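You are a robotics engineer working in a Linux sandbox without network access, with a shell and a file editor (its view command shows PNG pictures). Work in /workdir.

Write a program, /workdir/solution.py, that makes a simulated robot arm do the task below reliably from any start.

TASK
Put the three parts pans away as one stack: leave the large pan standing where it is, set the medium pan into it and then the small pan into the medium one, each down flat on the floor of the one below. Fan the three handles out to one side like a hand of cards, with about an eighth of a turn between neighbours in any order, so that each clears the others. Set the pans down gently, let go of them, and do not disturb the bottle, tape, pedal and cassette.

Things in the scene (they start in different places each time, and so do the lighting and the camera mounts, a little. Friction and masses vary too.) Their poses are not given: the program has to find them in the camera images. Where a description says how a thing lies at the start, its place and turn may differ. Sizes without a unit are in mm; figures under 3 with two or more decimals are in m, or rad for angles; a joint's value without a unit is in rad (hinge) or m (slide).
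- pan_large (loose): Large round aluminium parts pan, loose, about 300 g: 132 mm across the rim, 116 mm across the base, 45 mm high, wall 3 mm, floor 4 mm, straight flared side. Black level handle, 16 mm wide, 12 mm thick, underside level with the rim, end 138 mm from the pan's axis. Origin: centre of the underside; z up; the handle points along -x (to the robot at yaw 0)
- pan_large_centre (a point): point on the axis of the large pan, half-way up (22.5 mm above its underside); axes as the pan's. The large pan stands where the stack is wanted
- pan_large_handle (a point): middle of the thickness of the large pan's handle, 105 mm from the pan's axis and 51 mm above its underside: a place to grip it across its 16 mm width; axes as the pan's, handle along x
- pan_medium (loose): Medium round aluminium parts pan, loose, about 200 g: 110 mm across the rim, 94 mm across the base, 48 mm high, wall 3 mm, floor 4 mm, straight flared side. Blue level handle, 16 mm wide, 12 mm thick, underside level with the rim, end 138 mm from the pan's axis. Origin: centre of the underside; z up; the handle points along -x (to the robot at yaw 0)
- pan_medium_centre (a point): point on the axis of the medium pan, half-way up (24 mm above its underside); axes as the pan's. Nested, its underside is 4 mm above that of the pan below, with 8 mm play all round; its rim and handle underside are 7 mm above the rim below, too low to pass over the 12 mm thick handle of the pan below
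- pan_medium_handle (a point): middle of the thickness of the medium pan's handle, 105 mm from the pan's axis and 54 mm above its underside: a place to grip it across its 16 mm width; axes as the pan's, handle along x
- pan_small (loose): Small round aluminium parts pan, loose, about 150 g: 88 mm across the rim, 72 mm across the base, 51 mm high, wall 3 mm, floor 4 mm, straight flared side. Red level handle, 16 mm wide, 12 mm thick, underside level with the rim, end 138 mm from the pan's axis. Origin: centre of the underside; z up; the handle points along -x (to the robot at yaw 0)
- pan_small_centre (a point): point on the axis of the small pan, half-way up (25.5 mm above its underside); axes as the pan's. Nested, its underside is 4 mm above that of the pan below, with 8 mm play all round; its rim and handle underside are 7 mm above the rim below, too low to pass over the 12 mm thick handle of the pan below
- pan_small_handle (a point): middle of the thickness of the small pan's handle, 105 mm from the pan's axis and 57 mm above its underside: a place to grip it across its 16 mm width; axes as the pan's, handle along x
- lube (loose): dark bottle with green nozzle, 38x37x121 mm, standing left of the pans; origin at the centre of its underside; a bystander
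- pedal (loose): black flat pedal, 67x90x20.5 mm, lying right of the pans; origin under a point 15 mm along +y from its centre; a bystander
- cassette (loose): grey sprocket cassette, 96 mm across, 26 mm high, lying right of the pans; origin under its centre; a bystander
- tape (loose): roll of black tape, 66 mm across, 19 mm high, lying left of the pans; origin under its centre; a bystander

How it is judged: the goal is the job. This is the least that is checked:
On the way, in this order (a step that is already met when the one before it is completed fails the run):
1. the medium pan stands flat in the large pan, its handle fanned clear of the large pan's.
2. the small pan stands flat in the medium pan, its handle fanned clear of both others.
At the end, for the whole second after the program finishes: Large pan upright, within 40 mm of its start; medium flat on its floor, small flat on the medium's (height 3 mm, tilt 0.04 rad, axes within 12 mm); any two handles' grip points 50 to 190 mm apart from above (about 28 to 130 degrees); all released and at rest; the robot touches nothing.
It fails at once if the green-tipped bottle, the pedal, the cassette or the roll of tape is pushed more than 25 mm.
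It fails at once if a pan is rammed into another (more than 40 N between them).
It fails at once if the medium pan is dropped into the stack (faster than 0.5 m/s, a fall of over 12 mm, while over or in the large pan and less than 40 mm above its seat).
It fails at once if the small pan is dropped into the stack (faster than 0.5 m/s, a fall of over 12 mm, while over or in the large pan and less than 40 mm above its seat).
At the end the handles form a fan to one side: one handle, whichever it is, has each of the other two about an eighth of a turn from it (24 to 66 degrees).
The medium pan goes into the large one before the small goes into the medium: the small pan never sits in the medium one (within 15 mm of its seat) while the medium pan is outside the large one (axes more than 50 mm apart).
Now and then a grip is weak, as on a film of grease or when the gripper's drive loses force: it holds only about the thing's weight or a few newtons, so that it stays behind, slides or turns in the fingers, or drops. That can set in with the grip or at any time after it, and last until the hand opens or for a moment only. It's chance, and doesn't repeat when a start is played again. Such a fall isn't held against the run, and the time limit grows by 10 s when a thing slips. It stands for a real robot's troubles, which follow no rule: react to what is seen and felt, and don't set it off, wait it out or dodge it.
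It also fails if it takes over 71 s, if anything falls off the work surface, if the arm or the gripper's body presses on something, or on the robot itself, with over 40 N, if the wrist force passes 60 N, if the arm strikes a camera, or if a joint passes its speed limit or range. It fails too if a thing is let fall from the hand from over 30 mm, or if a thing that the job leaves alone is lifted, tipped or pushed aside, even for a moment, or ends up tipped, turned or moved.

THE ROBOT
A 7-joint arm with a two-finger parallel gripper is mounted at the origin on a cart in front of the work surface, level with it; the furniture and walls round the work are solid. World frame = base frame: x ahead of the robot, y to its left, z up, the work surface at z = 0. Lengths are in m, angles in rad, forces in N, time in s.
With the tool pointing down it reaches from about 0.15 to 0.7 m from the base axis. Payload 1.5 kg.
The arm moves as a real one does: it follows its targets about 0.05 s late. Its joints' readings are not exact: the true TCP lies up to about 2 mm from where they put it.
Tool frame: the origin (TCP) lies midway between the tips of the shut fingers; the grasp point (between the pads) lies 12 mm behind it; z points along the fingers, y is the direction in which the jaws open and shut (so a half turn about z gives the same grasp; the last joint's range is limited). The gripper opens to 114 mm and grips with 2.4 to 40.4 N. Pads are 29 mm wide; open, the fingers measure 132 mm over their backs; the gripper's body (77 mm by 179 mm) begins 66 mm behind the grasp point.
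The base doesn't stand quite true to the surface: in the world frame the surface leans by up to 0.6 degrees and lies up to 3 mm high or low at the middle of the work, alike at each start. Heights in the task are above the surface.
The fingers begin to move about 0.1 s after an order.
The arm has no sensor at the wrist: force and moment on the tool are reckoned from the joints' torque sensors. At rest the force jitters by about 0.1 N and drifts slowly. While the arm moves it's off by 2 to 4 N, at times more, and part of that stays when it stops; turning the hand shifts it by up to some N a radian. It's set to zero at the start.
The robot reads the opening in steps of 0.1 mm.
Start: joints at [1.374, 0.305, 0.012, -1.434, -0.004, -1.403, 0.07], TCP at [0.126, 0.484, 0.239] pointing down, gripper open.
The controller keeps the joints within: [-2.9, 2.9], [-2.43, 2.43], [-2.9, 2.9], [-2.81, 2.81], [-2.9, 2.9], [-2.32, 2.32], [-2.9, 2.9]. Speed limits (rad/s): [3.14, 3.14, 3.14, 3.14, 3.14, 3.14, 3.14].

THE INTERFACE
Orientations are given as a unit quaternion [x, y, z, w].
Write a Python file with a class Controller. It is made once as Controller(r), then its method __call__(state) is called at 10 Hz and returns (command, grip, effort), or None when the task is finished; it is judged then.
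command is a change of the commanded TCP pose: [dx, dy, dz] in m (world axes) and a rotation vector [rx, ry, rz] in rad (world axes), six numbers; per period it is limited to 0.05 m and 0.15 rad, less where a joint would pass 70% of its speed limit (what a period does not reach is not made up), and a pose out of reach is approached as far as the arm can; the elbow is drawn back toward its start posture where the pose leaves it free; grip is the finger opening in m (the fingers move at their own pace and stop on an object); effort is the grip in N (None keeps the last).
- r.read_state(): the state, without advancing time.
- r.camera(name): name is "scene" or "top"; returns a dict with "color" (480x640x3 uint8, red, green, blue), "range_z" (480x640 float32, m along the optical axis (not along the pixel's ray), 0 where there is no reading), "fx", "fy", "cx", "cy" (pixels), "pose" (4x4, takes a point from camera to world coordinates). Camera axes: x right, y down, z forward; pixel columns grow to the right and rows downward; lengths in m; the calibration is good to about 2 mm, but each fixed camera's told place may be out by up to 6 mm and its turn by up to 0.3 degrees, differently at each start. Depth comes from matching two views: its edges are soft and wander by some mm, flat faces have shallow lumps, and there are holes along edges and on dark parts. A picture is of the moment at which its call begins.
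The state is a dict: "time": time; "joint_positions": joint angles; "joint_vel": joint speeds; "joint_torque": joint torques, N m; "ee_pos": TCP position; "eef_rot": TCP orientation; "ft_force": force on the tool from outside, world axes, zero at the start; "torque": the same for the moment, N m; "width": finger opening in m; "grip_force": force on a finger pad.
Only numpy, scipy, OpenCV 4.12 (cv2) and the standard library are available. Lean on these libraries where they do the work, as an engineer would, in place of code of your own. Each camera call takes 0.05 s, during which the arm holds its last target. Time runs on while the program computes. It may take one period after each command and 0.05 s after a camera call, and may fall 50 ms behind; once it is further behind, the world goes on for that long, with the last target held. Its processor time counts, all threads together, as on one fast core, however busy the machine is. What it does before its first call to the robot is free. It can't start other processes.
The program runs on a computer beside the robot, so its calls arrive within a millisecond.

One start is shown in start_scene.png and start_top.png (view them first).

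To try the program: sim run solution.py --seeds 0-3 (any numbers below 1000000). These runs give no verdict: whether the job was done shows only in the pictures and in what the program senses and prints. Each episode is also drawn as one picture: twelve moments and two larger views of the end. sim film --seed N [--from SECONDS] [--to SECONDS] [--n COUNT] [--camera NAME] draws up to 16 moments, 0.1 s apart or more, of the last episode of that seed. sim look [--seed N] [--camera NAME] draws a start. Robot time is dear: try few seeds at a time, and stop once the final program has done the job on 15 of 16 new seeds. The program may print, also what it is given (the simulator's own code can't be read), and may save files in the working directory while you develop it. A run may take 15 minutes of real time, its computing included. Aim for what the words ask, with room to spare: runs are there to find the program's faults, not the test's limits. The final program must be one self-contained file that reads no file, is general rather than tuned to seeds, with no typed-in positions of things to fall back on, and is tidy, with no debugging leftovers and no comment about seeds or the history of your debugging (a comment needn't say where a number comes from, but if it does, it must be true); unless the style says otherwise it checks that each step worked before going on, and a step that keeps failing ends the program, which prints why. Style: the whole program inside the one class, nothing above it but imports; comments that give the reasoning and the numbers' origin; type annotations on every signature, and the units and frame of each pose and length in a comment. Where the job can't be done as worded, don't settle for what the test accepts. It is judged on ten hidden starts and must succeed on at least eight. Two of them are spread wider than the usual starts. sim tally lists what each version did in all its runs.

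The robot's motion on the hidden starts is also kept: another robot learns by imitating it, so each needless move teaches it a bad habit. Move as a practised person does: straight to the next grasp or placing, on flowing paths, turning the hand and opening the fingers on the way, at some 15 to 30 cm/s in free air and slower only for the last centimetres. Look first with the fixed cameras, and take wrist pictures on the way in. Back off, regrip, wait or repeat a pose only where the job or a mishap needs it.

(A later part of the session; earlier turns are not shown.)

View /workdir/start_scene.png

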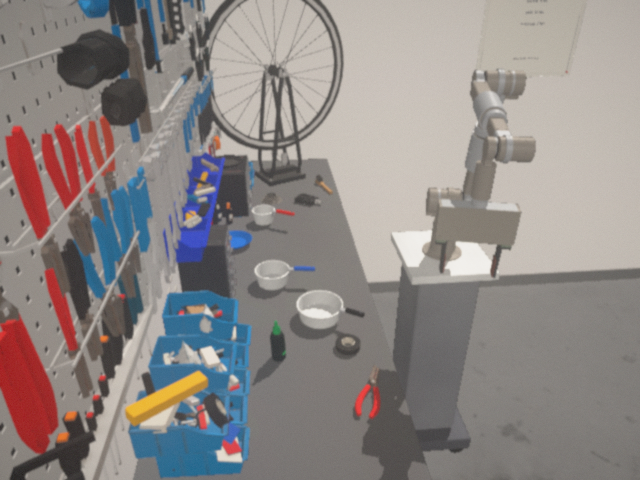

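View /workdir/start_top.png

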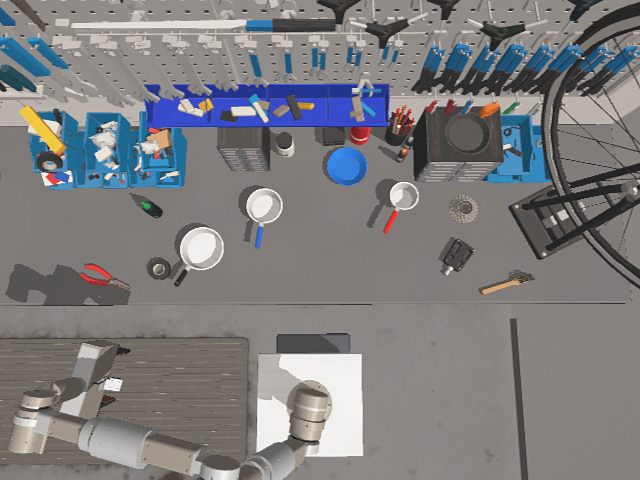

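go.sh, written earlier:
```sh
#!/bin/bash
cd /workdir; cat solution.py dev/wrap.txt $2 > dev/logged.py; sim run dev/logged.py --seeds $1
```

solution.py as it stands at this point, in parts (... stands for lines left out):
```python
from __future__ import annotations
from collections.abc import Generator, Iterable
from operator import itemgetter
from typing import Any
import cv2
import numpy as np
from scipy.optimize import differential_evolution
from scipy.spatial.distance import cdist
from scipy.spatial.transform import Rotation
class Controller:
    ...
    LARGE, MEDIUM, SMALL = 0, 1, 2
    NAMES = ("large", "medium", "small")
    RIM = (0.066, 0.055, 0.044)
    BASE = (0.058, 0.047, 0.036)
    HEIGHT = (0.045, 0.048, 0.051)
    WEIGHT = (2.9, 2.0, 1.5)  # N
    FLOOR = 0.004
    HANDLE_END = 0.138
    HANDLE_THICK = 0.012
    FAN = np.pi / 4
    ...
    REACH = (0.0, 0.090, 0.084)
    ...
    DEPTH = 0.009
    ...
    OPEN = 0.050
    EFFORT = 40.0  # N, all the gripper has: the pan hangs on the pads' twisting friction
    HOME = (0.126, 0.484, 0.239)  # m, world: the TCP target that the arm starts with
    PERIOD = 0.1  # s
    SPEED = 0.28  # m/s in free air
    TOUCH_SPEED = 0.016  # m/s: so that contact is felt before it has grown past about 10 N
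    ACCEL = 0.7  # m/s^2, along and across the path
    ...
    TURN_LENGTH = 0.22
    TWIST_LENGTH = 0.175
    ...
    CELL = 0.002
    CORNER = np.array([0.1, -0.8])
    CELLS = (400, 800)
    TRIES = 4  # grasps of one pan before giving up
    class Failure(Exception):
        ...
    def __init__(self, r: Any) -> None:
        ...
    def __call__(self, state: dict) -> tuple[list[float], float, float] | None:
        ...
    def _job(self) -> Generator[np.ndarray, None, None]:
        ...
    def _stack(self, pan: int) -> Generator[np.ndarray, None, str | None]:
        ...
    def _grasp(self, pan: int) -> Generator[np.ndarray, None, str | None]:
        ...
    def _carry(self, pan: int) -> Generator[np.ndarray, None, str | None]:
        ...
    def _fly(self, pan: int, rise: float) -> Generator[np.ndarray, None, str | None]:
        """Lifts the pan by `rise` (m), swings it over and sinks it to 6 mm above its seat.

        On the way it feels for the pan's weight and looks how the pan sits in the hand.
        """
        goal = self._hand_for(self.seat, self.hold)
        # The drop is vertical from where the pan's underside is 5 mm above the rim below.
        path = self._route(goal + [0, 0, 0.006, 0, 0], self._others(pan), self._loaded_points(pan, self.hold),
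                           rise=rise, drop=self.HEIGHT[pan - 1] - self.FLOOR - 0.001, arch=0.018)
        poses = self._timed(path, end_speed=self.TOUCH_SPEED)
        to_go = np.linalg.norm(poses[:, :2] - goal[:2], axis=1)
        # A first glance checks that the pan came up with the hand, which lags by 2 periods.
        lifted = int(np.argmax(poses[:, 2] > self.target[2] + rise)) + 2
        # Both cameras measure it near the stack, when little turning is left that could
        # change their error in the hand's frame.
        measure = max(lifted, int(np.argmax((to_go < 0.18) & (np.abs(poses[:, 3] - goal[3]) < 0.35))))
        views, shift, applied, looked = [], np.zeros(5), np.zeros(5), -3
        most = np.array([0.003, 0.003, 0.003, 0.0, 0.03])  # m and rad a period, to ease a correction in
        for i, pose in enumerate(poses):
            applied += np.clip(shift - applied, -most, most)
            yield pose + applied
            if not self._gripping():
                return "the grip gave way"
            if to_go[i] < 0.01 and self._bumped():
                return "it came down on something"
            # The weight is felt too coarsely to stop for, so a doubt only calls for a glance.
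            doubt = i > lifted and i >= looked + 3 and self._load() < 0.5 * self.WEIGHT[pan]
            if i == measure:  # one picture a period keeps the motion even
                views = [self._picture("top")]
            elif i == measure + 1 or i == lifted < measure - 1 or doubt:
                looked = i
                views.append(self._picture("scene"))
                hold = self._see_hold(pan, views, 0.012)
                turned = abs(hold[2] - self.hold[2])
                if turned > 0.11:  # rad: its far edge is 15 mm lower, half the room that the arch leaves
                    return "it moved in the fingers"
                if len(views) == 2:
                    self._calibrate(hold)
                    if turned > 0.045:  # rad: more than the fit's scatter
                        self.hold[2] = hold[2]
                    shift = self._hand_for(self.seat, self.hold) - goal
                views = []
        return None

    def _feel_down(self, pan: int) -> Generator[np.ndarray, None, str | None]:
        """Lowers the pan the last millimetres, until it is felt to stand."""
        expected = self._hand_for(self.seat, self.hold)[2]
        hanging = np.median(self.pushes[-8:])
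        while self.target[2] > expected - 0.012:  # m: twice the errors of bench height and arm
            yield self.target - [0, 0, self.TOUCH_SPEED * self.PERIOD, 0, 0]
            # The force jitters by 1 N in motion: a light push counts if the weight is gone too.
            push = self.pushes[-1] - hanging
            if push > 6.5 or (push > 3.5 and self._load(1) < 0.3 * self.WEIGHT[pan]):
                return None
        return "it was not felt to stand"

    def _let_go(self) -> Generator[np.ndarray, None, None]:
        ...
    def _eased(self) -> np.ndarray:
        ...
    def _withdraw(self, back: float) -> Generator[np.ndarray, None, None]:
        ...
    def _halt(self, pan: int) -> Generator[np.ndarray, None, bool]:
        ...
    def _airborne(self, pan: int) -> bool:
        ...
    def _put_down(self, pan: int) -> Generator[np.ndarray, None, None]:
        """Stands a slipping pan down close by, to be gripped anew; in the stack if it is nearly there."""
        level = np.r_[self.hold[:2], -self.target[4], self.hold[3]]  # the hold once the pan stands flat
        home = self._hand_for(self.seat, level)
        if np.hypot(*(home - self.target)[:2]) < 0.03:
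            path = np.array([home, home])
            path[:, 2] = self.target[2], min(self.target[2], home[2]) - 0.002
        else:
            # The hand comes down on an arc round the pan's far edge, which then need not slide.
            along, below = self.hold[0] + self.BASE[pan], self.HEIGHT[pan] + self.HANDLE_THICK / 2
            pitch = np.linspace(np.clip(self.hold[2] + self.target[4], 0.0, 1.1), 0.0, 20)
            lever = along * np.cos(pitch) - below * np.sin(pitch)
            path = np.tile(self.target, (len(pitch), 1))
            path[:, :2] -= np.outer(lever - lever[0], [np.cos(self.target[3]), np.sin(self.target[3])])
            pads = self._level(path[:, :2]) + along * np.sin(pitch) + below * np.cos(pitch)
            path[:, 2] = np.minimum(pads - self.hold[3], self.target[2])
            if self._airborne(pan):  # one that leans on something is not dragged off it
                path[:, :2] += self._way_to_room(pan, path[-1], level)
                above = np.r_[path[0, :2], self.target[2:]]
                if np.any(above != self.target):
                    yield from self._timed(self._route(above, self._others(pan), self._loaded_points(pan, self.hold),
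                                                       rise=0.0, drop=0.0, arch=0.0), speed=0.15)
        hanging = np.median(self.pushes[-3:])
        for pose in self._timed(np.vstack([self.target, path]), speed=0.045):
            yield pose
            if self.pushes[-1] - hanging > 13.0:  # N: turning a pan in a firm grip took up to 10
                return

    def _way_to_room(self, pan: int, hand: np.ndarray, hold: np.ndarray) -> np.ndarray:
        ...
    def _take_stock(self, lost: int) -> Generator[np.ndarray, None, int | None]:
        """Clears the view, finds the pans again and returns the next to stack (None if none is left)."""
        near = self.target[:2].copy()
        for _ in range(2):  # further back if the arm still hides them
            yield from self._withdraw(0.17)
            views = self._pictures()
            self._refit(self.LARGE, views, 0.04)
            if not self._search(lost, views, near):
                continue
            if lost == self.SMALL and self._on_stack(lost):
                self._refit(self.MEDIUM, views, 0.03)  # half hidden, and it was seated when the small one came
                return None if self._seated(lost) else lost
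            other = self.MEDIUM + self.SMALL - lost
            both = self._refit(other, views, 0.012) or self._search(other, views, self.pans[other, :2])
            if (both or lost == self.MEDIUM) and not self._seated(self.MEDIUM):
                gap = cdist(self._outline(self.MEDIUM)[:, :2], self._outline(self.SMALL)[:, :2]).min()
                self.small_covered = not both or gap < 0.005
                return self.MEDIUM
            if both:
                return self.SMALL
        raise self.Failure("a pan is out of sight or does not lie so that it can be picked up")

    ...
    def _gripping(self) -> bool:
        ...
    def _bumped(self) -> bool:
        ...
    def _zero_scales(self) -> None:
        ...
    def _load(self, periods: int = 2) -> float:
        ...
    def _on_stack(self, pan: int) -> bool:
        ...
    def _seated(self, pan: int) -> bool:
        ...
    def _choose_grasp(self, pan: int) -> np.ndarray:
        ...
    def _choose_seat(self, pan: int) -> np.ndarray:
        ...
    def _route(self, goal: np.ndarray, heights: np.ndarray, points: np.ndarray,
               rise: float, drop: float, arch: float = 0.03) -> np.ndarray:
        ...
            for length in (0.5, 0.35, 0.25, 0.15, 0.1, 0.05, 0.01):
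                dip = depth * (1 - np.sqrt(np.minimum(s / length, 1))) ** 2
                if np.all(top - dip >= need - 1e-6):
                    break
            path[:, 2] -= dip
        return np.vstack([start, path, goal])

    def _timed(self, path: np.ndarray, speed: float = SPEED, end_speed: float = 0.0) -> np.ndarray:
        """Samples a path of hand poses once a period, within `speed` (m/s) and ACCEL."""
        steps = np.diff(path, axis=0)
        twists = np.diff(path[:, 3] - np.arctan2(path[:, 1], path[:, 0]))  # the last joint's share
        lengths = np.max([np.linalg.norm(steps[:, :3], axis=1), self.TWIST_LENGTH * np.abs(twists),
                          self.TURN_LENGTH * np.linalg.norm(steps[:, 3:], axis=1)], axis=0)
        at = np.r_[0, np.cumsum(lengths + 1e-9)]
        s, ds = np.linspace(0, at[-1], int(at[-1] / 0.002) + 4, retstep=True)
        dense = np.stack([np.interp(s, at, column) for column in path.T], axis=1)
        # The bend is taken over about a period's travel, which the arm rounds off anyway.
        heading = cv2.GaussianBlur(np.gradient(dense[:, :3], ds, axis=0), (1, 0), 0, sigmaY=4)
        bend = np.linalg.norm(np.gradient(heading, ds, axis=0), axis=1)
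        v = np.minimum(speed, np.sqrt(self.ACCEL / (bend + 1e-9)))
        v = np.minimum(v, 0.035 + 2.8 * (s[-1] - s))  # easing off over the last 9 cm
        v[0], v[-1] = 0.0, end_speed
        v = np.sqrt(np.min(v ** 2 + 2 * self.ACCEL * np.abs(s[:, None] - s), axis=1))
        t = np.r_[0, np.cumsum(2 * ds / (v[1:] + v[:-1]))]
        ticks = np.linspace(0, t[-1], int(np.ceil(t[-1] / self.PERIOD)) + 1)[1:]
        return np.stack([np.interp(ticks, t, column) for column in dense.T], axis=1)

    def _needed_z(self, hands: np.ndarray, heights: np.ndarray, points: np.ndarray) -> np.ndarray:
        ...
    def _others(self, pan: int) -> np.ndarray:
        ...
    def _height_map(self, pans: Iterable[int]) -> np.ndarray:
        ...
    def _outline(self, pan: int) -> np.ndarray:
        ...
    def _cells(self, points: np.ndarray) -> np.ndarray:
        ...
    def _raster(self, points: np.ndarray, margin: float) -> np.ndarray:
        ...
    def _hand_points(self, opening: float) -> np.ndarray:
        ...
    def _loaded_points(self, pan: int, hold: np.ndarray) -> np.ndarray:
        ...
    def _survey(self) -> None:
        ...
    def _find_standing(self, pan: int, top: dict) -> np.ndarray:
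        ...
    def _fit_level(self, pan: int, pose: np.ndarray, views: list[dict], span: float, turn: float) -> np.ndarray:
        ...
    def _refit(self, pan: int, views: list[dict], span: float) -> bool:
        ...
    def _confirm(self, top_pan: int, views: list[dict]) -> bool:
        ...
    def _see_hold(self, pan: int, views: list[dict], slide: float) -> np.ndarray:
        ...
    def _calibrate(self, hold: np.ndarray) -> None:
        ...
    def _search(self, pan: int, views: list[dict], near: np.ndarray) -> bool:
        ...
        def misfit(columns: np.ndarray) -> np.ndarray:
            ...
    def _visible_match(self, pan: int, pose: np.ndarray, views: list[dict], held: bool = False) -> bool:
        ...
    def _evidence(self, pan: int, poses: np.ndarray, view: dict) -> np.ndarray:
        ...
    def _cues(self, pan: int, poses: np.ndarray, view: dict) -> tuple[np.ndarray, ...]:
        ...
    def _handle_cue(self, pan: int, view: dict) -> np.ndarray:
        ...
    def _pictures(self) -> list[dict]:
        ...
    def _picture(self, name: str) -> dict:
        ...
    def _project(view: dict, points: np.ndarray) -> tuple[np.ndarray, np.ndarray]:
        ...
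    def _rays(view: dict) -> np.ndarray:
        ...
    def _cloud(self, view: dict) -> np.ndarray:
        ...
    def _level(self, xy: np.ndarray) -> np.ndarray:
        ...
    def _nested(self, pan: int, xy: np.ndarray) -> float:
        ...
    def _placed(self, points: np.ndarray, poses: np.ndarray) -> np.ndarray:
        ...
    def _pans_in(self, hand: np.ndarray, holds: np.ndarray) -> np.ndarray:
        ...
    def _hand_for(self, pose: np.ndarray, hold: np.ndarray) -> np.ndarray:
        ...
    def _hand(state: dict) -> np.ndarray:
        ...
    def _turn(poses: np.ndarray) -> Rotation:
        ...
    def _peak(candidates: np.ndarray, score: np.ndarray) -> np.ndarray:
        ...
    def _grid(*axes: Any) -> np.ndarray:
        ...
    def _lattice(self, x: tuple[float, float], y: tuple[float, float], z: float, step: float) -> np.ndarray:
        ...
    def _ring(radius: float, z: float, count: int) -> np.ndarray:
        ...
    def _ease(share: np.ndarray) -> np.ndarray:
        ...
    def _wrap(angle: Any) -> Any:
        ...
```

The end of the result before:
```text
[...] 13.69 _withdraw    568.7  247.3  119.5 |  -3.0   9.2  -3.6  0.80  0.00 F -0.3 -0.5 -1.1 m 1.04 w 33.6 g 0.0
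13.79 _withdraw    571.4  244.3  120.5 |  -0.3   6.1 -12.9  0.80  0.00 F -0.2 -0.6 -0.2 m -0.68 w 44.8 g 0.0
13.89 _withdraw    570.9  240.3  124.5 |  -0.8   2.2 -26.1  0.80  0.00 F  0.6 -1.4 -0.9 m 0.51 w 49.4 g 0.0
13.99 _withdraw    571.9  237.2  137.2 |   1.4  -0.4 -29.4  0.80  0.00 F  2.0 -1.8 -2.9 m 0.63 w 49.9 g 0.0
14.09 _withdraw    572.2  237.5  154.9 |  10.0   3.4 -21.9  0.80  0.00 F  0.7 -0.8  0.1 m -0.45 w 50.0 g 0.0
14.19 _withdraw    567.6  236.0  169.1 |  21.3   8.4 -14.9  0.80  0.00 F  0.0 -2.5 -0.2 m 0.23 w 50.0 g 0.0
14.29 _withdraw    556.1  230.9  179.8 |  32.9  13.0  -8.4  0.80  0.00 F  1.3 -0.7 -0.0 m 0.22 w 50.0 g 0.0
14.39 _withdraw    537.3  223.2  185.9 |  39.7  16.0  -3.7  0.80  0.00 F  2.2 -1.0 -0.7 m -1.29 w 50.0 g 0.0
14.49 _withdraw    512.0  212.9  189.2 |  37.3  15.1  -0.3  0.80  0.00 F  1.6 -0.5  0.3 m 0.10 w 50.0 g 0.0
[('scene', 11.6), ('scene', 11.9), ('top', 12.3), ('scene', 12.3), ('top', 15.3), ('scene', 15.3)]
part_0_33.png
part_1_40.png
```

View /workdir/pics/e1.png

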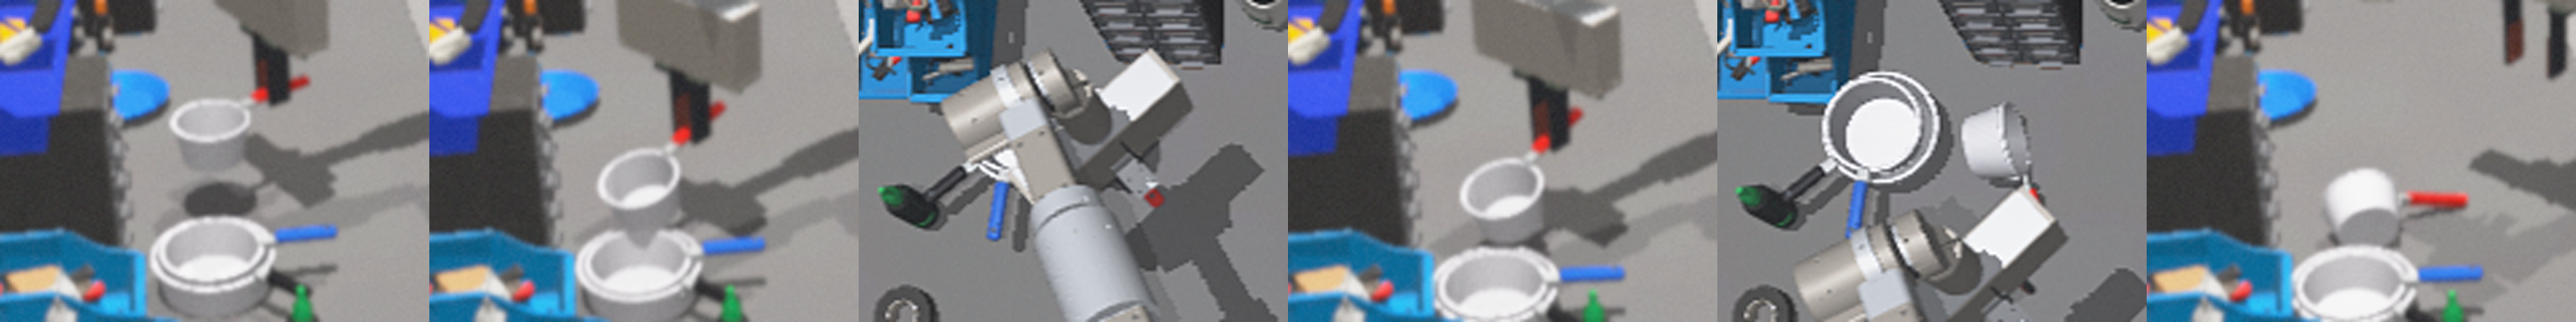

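```bash
cd /workdir; python3 - <<'E'
s=open('solution.py').read()
def rep(a,b):
    global s
    assert s.count(a)==1,a
    s=s.replace(a,b)
rep("(home - self.target)[:2]) < 0.03:","(home - self.target)[:2]) < 0.016:  # m: the play of its base in the rim below")
rep("""        hanging = np.median(self.pushes[-3:])
        for pose in self._timed(np.vstack([self.target, path]), speed=0.045):
            yield pose
            if self.pushes[-1] - hanging > 13.0:  # N: turning a pan in a firm grip took up to 10
""","""        hanging = np.array(self.state["ft_force"])
        for pose in self._timed(np.vstack([self.target, path]), speed=0.045):
            yield pose
            if np.linalg.norm(self.state["ft_force"] - hanging) > 13.0:  # N: turning it in a firm grip took 10
""")
rep("poses = self._timed(path, end_speed=self.TOUCH_SPEED)","""# It nears the stack gently, for a pan that droops there would knock it along.
        poses = self._timed(path, end_speed=self.TOUCH_SPEED, brake=0.15)""")
rep("""speed: float = SPEED, end_speed: float = 0.0) -> np.ndarray:
        \"\"\"Samples a path of hand poses once a period, within `speed` (m/s) and ACCEL.\"\"\"""","""speed: float = SPEED, end_speed: float = 0.0,
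               brake: float = ACCEL) -> np.ndarray:
        \"\"\"Samples a path of hand poses once a period, within `speed` (m/s) and ACCEL.

        It slows to `end_speed` (m/s) at no more than `brake` (m/s^2).
        \"\"\"""")
rep("        v[0], v[-1] = 0.0, end_speed\n","        v = np.minimum(v, np.sqrt(end_speed ** 2 + 2 * brake * (s[-1] - s)))\n        v[0] = 0.0\n")
open('solution.py','w').write(s)
E
python3 -m pyflakes solution.py 2>&1 | head -3; awk 'length>120' solution.py; rm dev/logs/*; dev/go.sh 40,45,46 dev/inj.txt | grep -v -e drawn -e printed -e ' hold '; echo 0 > dev/salt.json;  dev/go.sh 33 dev/inj.txt | grep -v -e drawn -e printed -e ' hold '
```

```text
        pose = self._fit_level(pan, self.pans[pan], views, span, span / self.RIM[self.MEDIUM])  # or its rim turned by as much
seed 40: ran (18.16 s, 0.26 s of it while the program computed)
  peaks (forces smoothed over 0.04 s; joint_speed as a share of its limit): {'wrist_N': 5.08, 'joint_speed': 0.29}
    pans [ 0.629  0.296 -0.772  0.554  0.072 -0.378  0.548 -0.275 -0.713] shift [6.982 5.724]
    PLAN {'pan': 2, 'kind': 'blip', 'frac': 0.12, 'eff': 4.0}
    6.6 touch dz 0.3 F 7.9
    9.9 confirm 1 True [2.437 0.685] [[30, 11, 48, 12], [31, 11, 48, 12]]
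    12.6 INJECT at 0.040 to go
    12.9 fly: it moved in the fingers 0.01581 40.00056803226471
    15.1 touch dz 6.4 F 4.0
    16.7 confirm 2 True [ 1.865 -5.429] [[15, 2, 23, 3], [40, 11, 48, 12]]
    The pans are stacked and their handles fanned.
    END med-large [3.322 2.235] small-med [ 1.745 -5.546] fan [46. 87.] large moved [-0.179 -0.28 ]
    log 2963_2596
seed 45: ran (19.06 s, 0.81 s of it while the program computed)
  peaks (forces smoothed over 0.04 s; joint_speed as a share of its limit): {'wrist_N': 8.04, 'joint_speed': 0.51}
    pans [ 0.568 -0.254  0.602  0.562  0.178 -0.034  0.524 -0.061  0.62 ] shift [-1.644  2.738]
    PLAN {'pan': 1, 'kind': 'grease', 'frac': 0.12, 'eff': 4.0}
    5.4 INJECT at 0.043 to go
    5.7 fly: it moved in the fingers 0.016014 39.9
    6.3 put down, airborne False
    8.5 s, medium pan: it moved in the fingers; looking again
    search 1 True [ 0.569 -0.253  0.052 -0.2    0.006 -0.011] [[38, 11, 48, 12], [18, 10, 48, 12]]
    12.5 confirm 1 True [ 7.309 -1.87 ] [[33, 11, 46, 12], [18, 4, 48, 7]]
    16.0 touch dz -0.4 F 4.7
    17.6 confirm 2 True [ 0.906 -0.319] [[33, 0, 45, 1], [20, 11, 48, 12]]
    The pans are stacked and their handles fanned.
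    END med-large [ 7.647 -1.98 ] small-med [ 0.952 -1.07 ] fan [-47.  46.] large moved [-6.713  2.627]
    log 2540_2598
seed 46: ran (18.85 s, 0.75 s of it while the program computed)
  peaks (forces smoothed over 0.04 s; joint_speed as a share of its limit): {'wrist_N': 6.72, 'joint_speed': 0.45}
    pans [ 0.625 -0.018  0.159  0.57   0.146  0.517  0.65  -0.283 -0.405] shift [-3.001  3.501]
    PLAN {'pan': 1, 'kind': 'grease', 'frac': 0.03, 'eff': 8.0}
    5.1 INJECT at 0.002 to go
    5.2 fly: it moved in the fingers 0.015912 39.9
    5.8 put down, airborne False
    7.8 s, medium pan: it moved in the fingers; looking again
    search 1 True [ 0.622 -0.025  0.054  0.949 -0.018 -0.   ] [[38, 11, 48, 12], [40, 10, 48, 12]]
    12.2 confirm 1 True [4.485 6.492] [[38, 11, 48, 12], [42, 9, 48, 12]]
    15.8 touch dz 0.1 F 7.8
    17.4 confirm 2 True [ 0.309 -1.317] [[40, 0, 48, 0], [45, 11, 48, 12]]
    The pans are stacked and their handles fanned.
    END med-large [4.321 6.42 ] small-med [ 0.291 -0.963] fan [ 41. -51.] large moved [ -6.216 -15.367]
    log 0177_2597
3 run
seed 33: ran (28.4 s, 2.8 s of it while the program computed)
  peaks (forces smoothed over 0.04 s; joint_speed as a share of its limit): {'wrist_N': 12.54, 'joint_speed': 0.53}
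    pans [ 0.598 -0.196 -0.524  0.637  0.327 -0.136  0.632  0.008 -0.809] shift [-4.031 -0.25 ]
    PLAN {'pan': 1, 'kind': 'blip', 'frac': 0.45, 'eff': 4.0}
    4.9 INJECT at 0.236 to go
    5.1 fly: it moved in the fingers 0.016932 39.9
    5.7 put down, airborne False
    6.7 s, medium pan: it moved in the fingers; looking again
    search 1 True [ 0.619  0.001  0.104  0.094  0.251 -0.057] [[32, 11, 48, 12], [38, 10, 48, 12]]
    search 2 True [ 0.627 -0.011  0.083 -0.296 -0.282 -0.095] [[19, 9, 48, 12], [19, 7, 46, 12]]
    14.8 touch dz -0.3 F 4.3
    15.2 s, medium pan: it had been lying on the small pan; looking again
    search 1 True [ 0.599 -0.197  0.052  0.227 -0.027  0.014] [[36, 11, 48, 12], [33, 9, 48, 12]]
    19.3 confirm 1 True [ 1.567 -1.23 ] [[36, 11, 48, 12], [33, 2, 48, 5]]
    20.2 fly: it moved in the fingers 0.015606 39.578406952568024
    22.4 fly: the grip gave way 0.015708 23.209957480430603
    22.9 put down, airborne True
    24.7 s, small pan: the grip gave way; looking again
    search 2 True [ 0.603 -0.198  0.06  -1.273  0.023  0.024] [[34, 11, 48, 12], [31, 10, 48, 12]]
    The pans are stacked and their handles fanned.
    END med-large [ 1.221 -1.184] small-med [ 4.334 -1.106] fan [ 43. -42.] large moved [ 0.133 -0.196]
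    log 1963_2649
1 run
```

```bash
cd /workdir; python3 - <<'E'
s=open('solution.py').read()
def rep(a,b):
    global s
    assert s.count(a)==1,a
    s=s.replace(a,b)
rep("""            both = self._refit(other, views, 0.012) or self._search(other, views, self.pans[other, :2])
""","""            unmoved = not self.small_covered and self._refit(other, views, 0.012)
            both = unmoved or self._search(other, views, self.pans[other, :2])
            self.small_covered = False
""")
rep("""            # The force jitters by 1 N in motion: a light push counts if the weight is gone too.
            push = self.pushes[-1] - hanging
            if push > 6.5 or (push > 3.5 and self._load(1) < 0.3 * self.WEIGHT[pan]):
""","""            # The force jitters by 1 N in motion, so a light push counts only if the weight is
            # gone too and the height is right. A pan that touches early is pressed flat.
            push = self.pushes[-1] - hanging
            down = self.state["ee_pos"][2] < expected + 0.0035 and self._load(1) < 0.3 * self.WEIGHT[pan]
            if push > (3.5 if down else 7.5):
""")
rep("""        pose = self._fit_level(pan, self.pans[pan], views, span, span / self.RIM[self.MEDIUM])  # or its rim turned by as much
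""","""        turn = span / self.RIM[pan]  # rad: its rim may have turned by as much
        pose = self._fit_level(pan, self.pans[pan], views, span, turn)
""")
open('solution.py','w').write(s)
E
sim run solution.py --seeds 1000-1007
```

```text
seed 1000: ran (17.45 s, 0.2 s of it while the program computed)
  peaks (forces smoothed over 0.04 s; joint_speed as a share of its limit): {'wrist_N': 5.47, 'joint_speed': 0.43}
  printed:
    The pans are stacked and their handles fanned.
seed 1001: ran (18.09 s, 0.24 s of it while the program computed)
  peaks (forces smoothed over 0.04 s; joint_speed as a share of its limit): {'wrist_N': 8.09, 'joint_speed': 0.52}
  printed:
    The pans are stacked and their handles fanned.
seed 1002: ran (18.92 s, 0.17 s of it while the program computed)
  peaks (forces smoothed over 0.04 s; joint_speed as a share of its limit): {'wrist_N': 11.35, 'joint_speed': 0.41}
  printed:
    The pans are stacked and their handles fanned.
seed 1003: ran (17.13 s, 0.88 s of it while the program computed)
  peaks (forces smoothed over 0.04 s; joint_speed as a share of its limit): {'wrist_N': 12.04, 'joint_speed': 0.39}
  printed:
    13.5 s, small pan: it moved in the fingers; looking again
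    The pans are stacked and their handles fanned.
seed 1004: ran (17.94 s, 0.19 s of it while the program computed)
  peaks (forces smoothed over 0.04 s; joint_speed as a share of its limit): {'wrist_N': 4.71, 'joint_speed': 0.52}
  printed:
    The pans are stacked and their handles fanned.
seed 1005: ran (19.3 s, 0.2 s of it while the program computed)
  peaks (forces smoothed over 0.04 s; joint_speed as a share of its limit): {'wrist_N': 5.86, 'joint_speed': 0.54}
  printed:
    The pans are stacked and their handles fanned.
seed 1006: ran (16.72 s, 0.28 s of it while the program computed)
  peaks (forces smoothed over 0.04 s; joint_speed as a share of its limit): {'wrist_N': 5.65, 'joint_speed': 0.49}
  printed:
    The pans are stacked and their handles fanned.
seed 1007: ran (16.69 s, 0.19 s of it while the program computed)
  peaks (forces smoothed over 0.04 s; joint_speed as a share of its limit): {'wrist_N': 8.43, 'joint_speed': 0.49}
  printed:
    The pans are stacked and their handles fanned.
seed 1000 drawn, picture: /workdir/pics/film_91_1000.png
seed 1001 drawn, picture: /workdir/pics/film_91_1001.png
seed 1002 drawn, picture: /workdir/pics/film_91_1002.png
seed 1003 drawn, picture: /workdir/pics/film_91_1003.png
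seed 1004 drawn, picture: /workdir/pics/film_91_1004.png
seed 1005 drawn, picture: /workdir/pics/film_91_1005.png
seed 1006 drawn, picture: /workdir/pics/film_91_1006.png
seed 1007 drawn, picture: /workdir/pics/film_91_1007.png
8 run
```

```bash
cd /workdir; sim run solution.py --seeds 1008-1015 | grep -v -e drawn -e printed; python3 - <<'E'
import cv2,glob,numpy as np
for part,seeds in enumerate((range(1000,1008),range(1008,1016))):
    o=[]
    for s in seeds:
        im=cv2.imread(glob.glob('pics/film_*_%d.png'%s)[0])
        a=cv2.resize(im[790:980,90:500],None,fx=1.4,fy=1.4,interpolation=2);b=cv2.resize(im[820:1050,790:990],(231,a.shape[0]),interpolation=2)
        c=cv2.resize(im[72:187,95:195],(231,a.shape[0]),interpolation=2)
        x=cv2.convertScaleAbs(np.hstack([c,b,a]),alpha=1.3);cv2.putText(x,str(s),(5,20),0,.7,(0,255,255),2);o.append(x)
    cv2.imwrite('pics/end%d.png'%part,np.vstack([np.hstack(o[i:i+2]) for i in range(0,8,2)]))
E
```

View /workdir/pics/end0.png

View /workdir/pics/end1.png

```text
seed 1008: ran (23.09 s, 0.84 s of it while the program computed)
  peaks (forces smoothed over 0.04 s; joint_speed as a share of its limit): {'wrist_N': 5.17, 'joint_speed': 0.41}
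    12.2 s, small pan: the grip gave way; looking again
    The pans are stacked and their handles fanned.
seed 1009: ran (19.82 s, 0.23 s of it while the program computed)
  peaks (forces smoothed over 0.04 s; joint_speed as a share of its limit): {'wrist_N': 5.47, 'joint_speed': 0.54}
    The pans are stacked and their handles fanned.
seed 1010: ran (18.07 s, 0.28 s of it while the program computed)
  peaks (forces smoothed over 0.04 s; joint_speed as a share of its limit): {'wrist_N': 6.51, 'joint_speed': 0.48}
    The pans are stacked and their handles fanned.
seed 1011: ran (16.92 s, 0.17 s of it while the program computed)
  peaks (forces smoothed over 0.04 s; joint_speed as a share of its limit): {'wrist_N': 5.5, 'joint_speed': 0.61}
    The pans are stacked and their handles fanned.
seed 1012: ran (15.77 s, 0.17 s of it while the program computed)
  peaks (forces smoothed over 0.04 s; joint_speed as a share of its limit): {'wrist_N': 8.38, 'joint_speed': 0.39}
    The pans are stacked and their handles fanned.
seed 1013: ran (18.49 s, 0.19 s of it while the program computed)
  peaks (forces smoothed over 0.04 s; joint_speed as a share of its limit): {'wrist_N': 4.92, 'joint_speed': 0.44}
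    The pans are stacked and their handles fanned.
seed 1014: ran (15.44 s, 0.19 s of it while the program computed)
  peaks (forces smoothed over 0.04 s; joint_speed as a share of its limit): {'wrist_N': 4.81, 'joint_speed': 0.59}
    The pans are stacked and their handles fanned.
seed 1015: ran (18.29 s, 0.19 s of it while the program computed)
  peaks (forces smoothed over 0.04 s; joint_speed as a share of its limit): {'wrist_N': 6.6, 'joint_speed': 0.54}
    The pans are stacked and their handles fanned.
8 run
```

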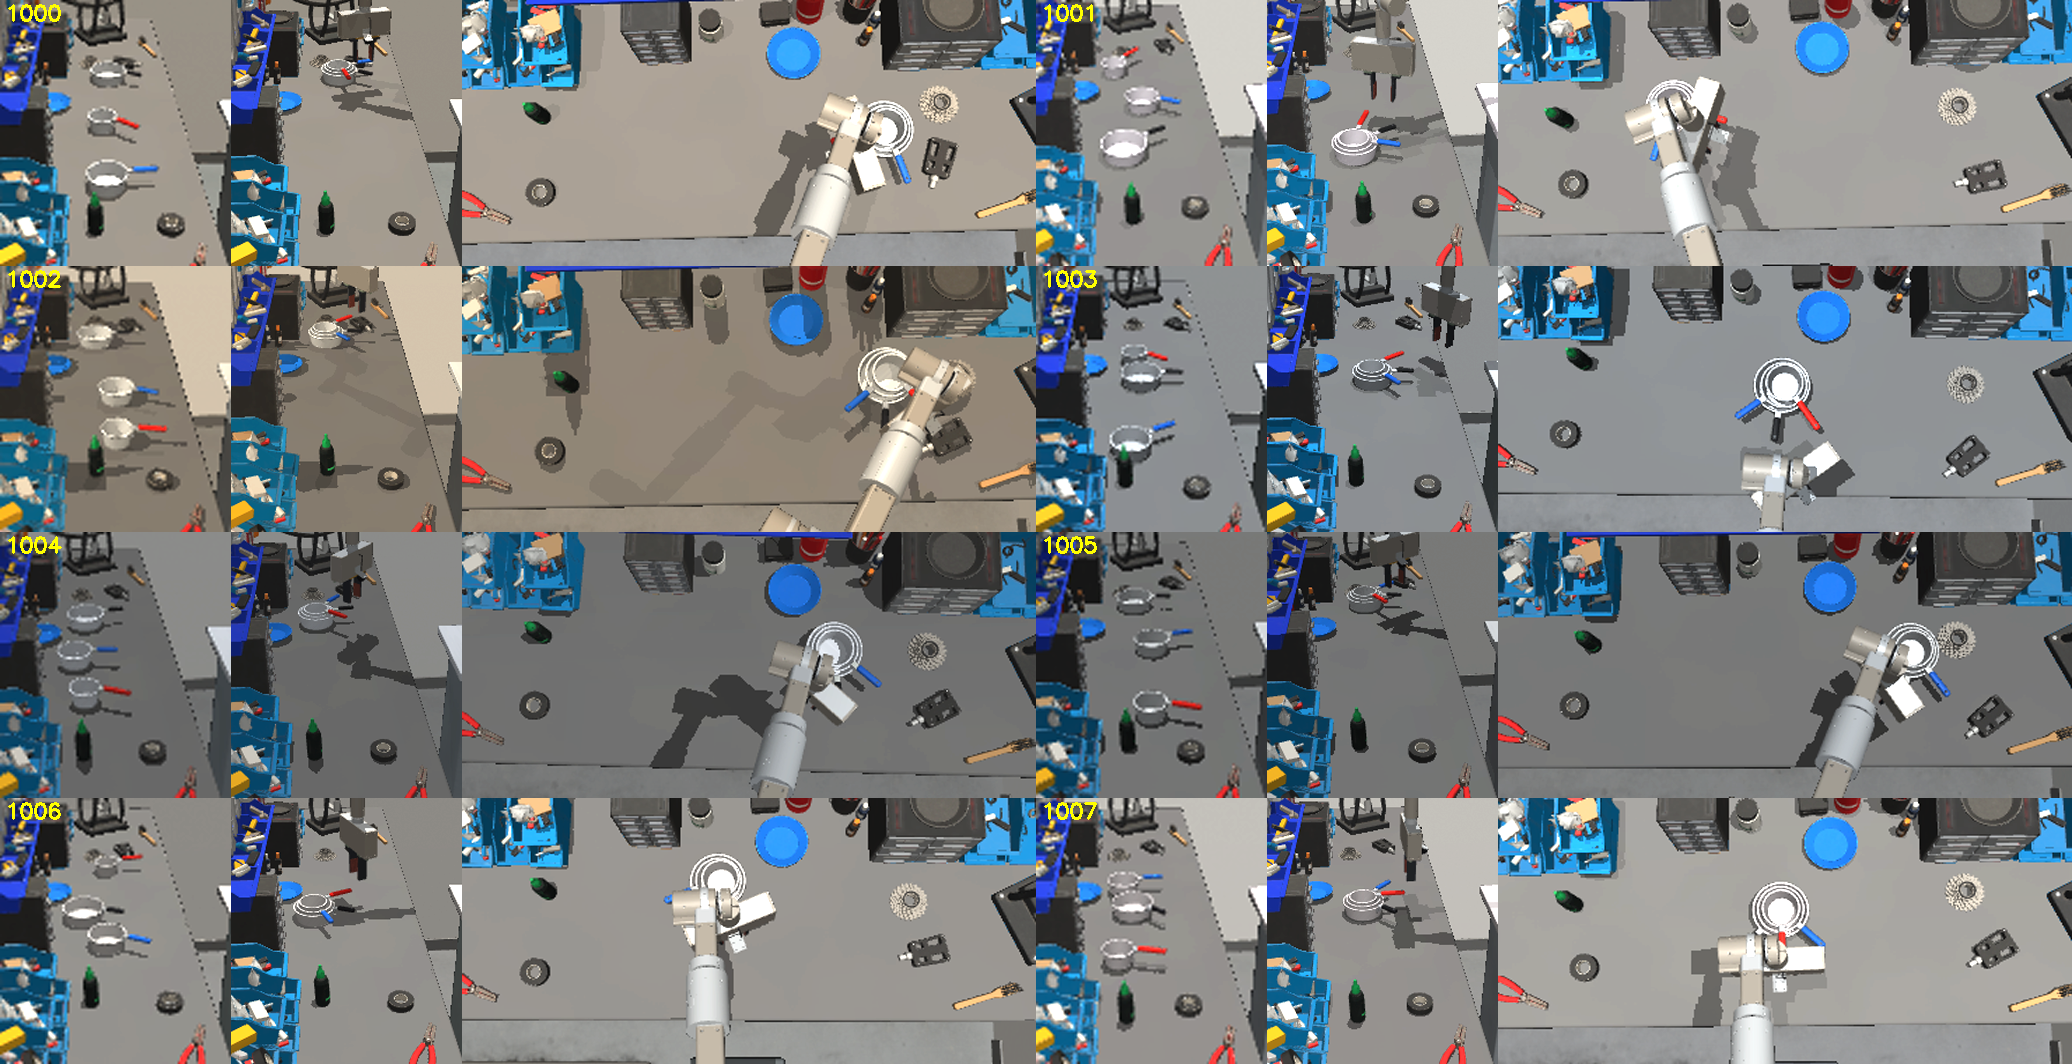

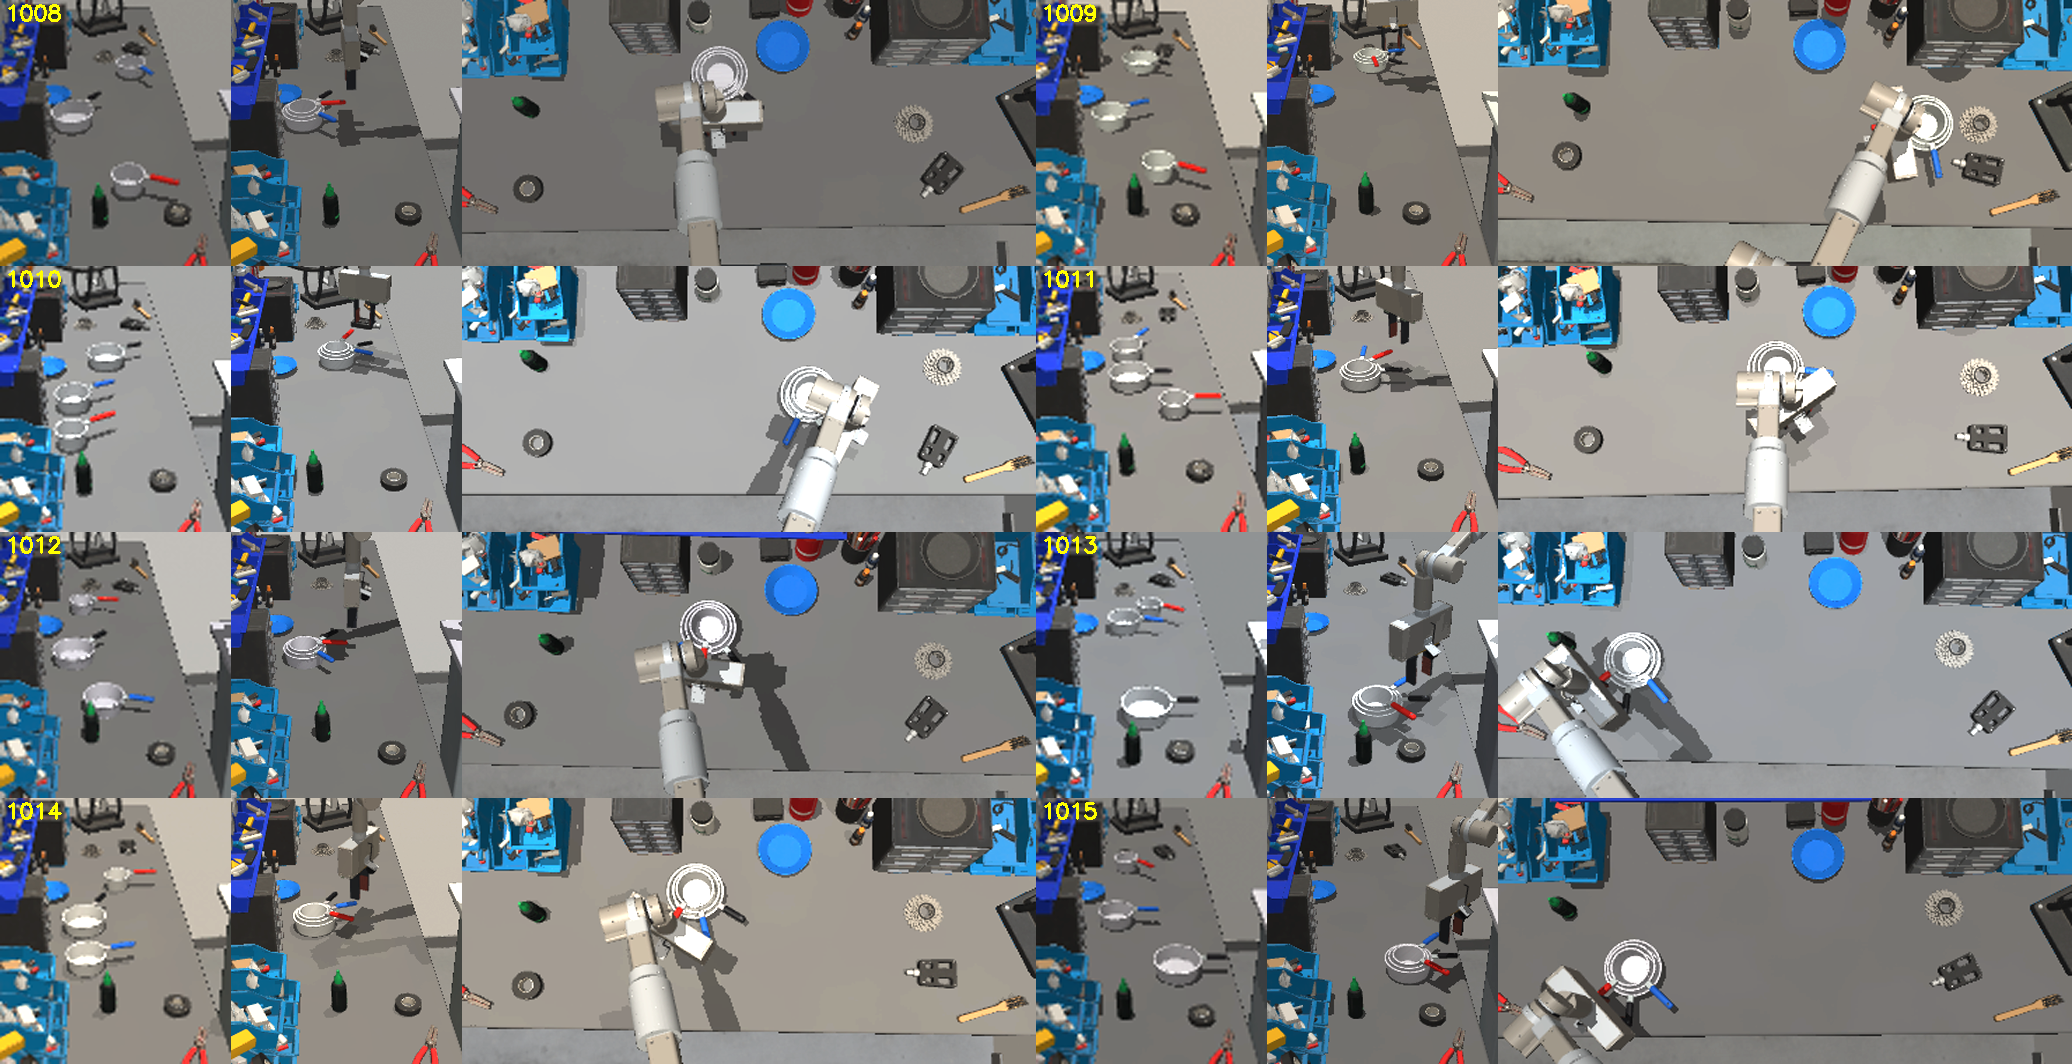

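```bash
cd /workdir; sim tally | tail -8; rm -rf dev/logs dev/*.pkl __pycache__; python3 - <<'E'
import ast
t=ast.parse(open('solution.py').read());print([type(n).__name__ for n in t.body])
print([f.name for f in ast.walk(t) if isinstance(f,ast.FunctionDef) and (f.returns is None or any(a.annotation is None and a.arg!='self' for a in f.args.args))])
E
grep -n -i -e seed -e debug -e 'open(' solution.py
```

```text
version 6, dev/logged.py: 6 runs, on seeds 1,4-8; peak wrist force 11 N, highest fall 0 mm, largest shift of a thing to be left alone 0 mm
version 7, dev/logged.py: 6 runs, on seeds 10-15; peak wrist force 16 N, highest fall 16 mm, largest shift of a thing to be left alone 3 mm
version 8, dev/cap.py: 24 runs, on seeds 13-36; peak wrist force 1 N, highest fall 0 mm, largest shift of a thing to be left alone 0 mm
version 9, dev/logged.py: 8 runs, on seeds 13,15,21,23,25,28,31,33; peak wrist force 20 N, highest fall 21 mm, largest shift of a thing to be left alone 13 mm
version 10, dev/logged.py: 6 runs, on seeds 6,20-21,25,31,33; peak wrist force 11 N, highest fall 0 mm, largest shift of a thing to be left alone 0 mm
version 11, dev/logged.py: 8 runs, on seeds 40-47; peak wrist force 16 N, highest fall 16 mm, largest shift of a thing to be left alone 63 mm
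version 12, dev/logged.py: 4 runs, on seeds 33,40,45-46; peak wrist force 12 N, highest fall 1 mm, largest shift of a thing to be left alone 19 mm
version 13, solution.py as it stands: 16 runs, on seeds 1000-1015; peak wrist force 12 N, highest fall 0 mm, largest shift of a thing to be left alone 0 mm
['ImportFrom', 'ImportFrom', 'ImportFrom', 'ImportFrom', 'Import', 'Import', 'ImportFrom', 'ImportFrom', 'ImportFrom', 'ClassDef']
[]
```

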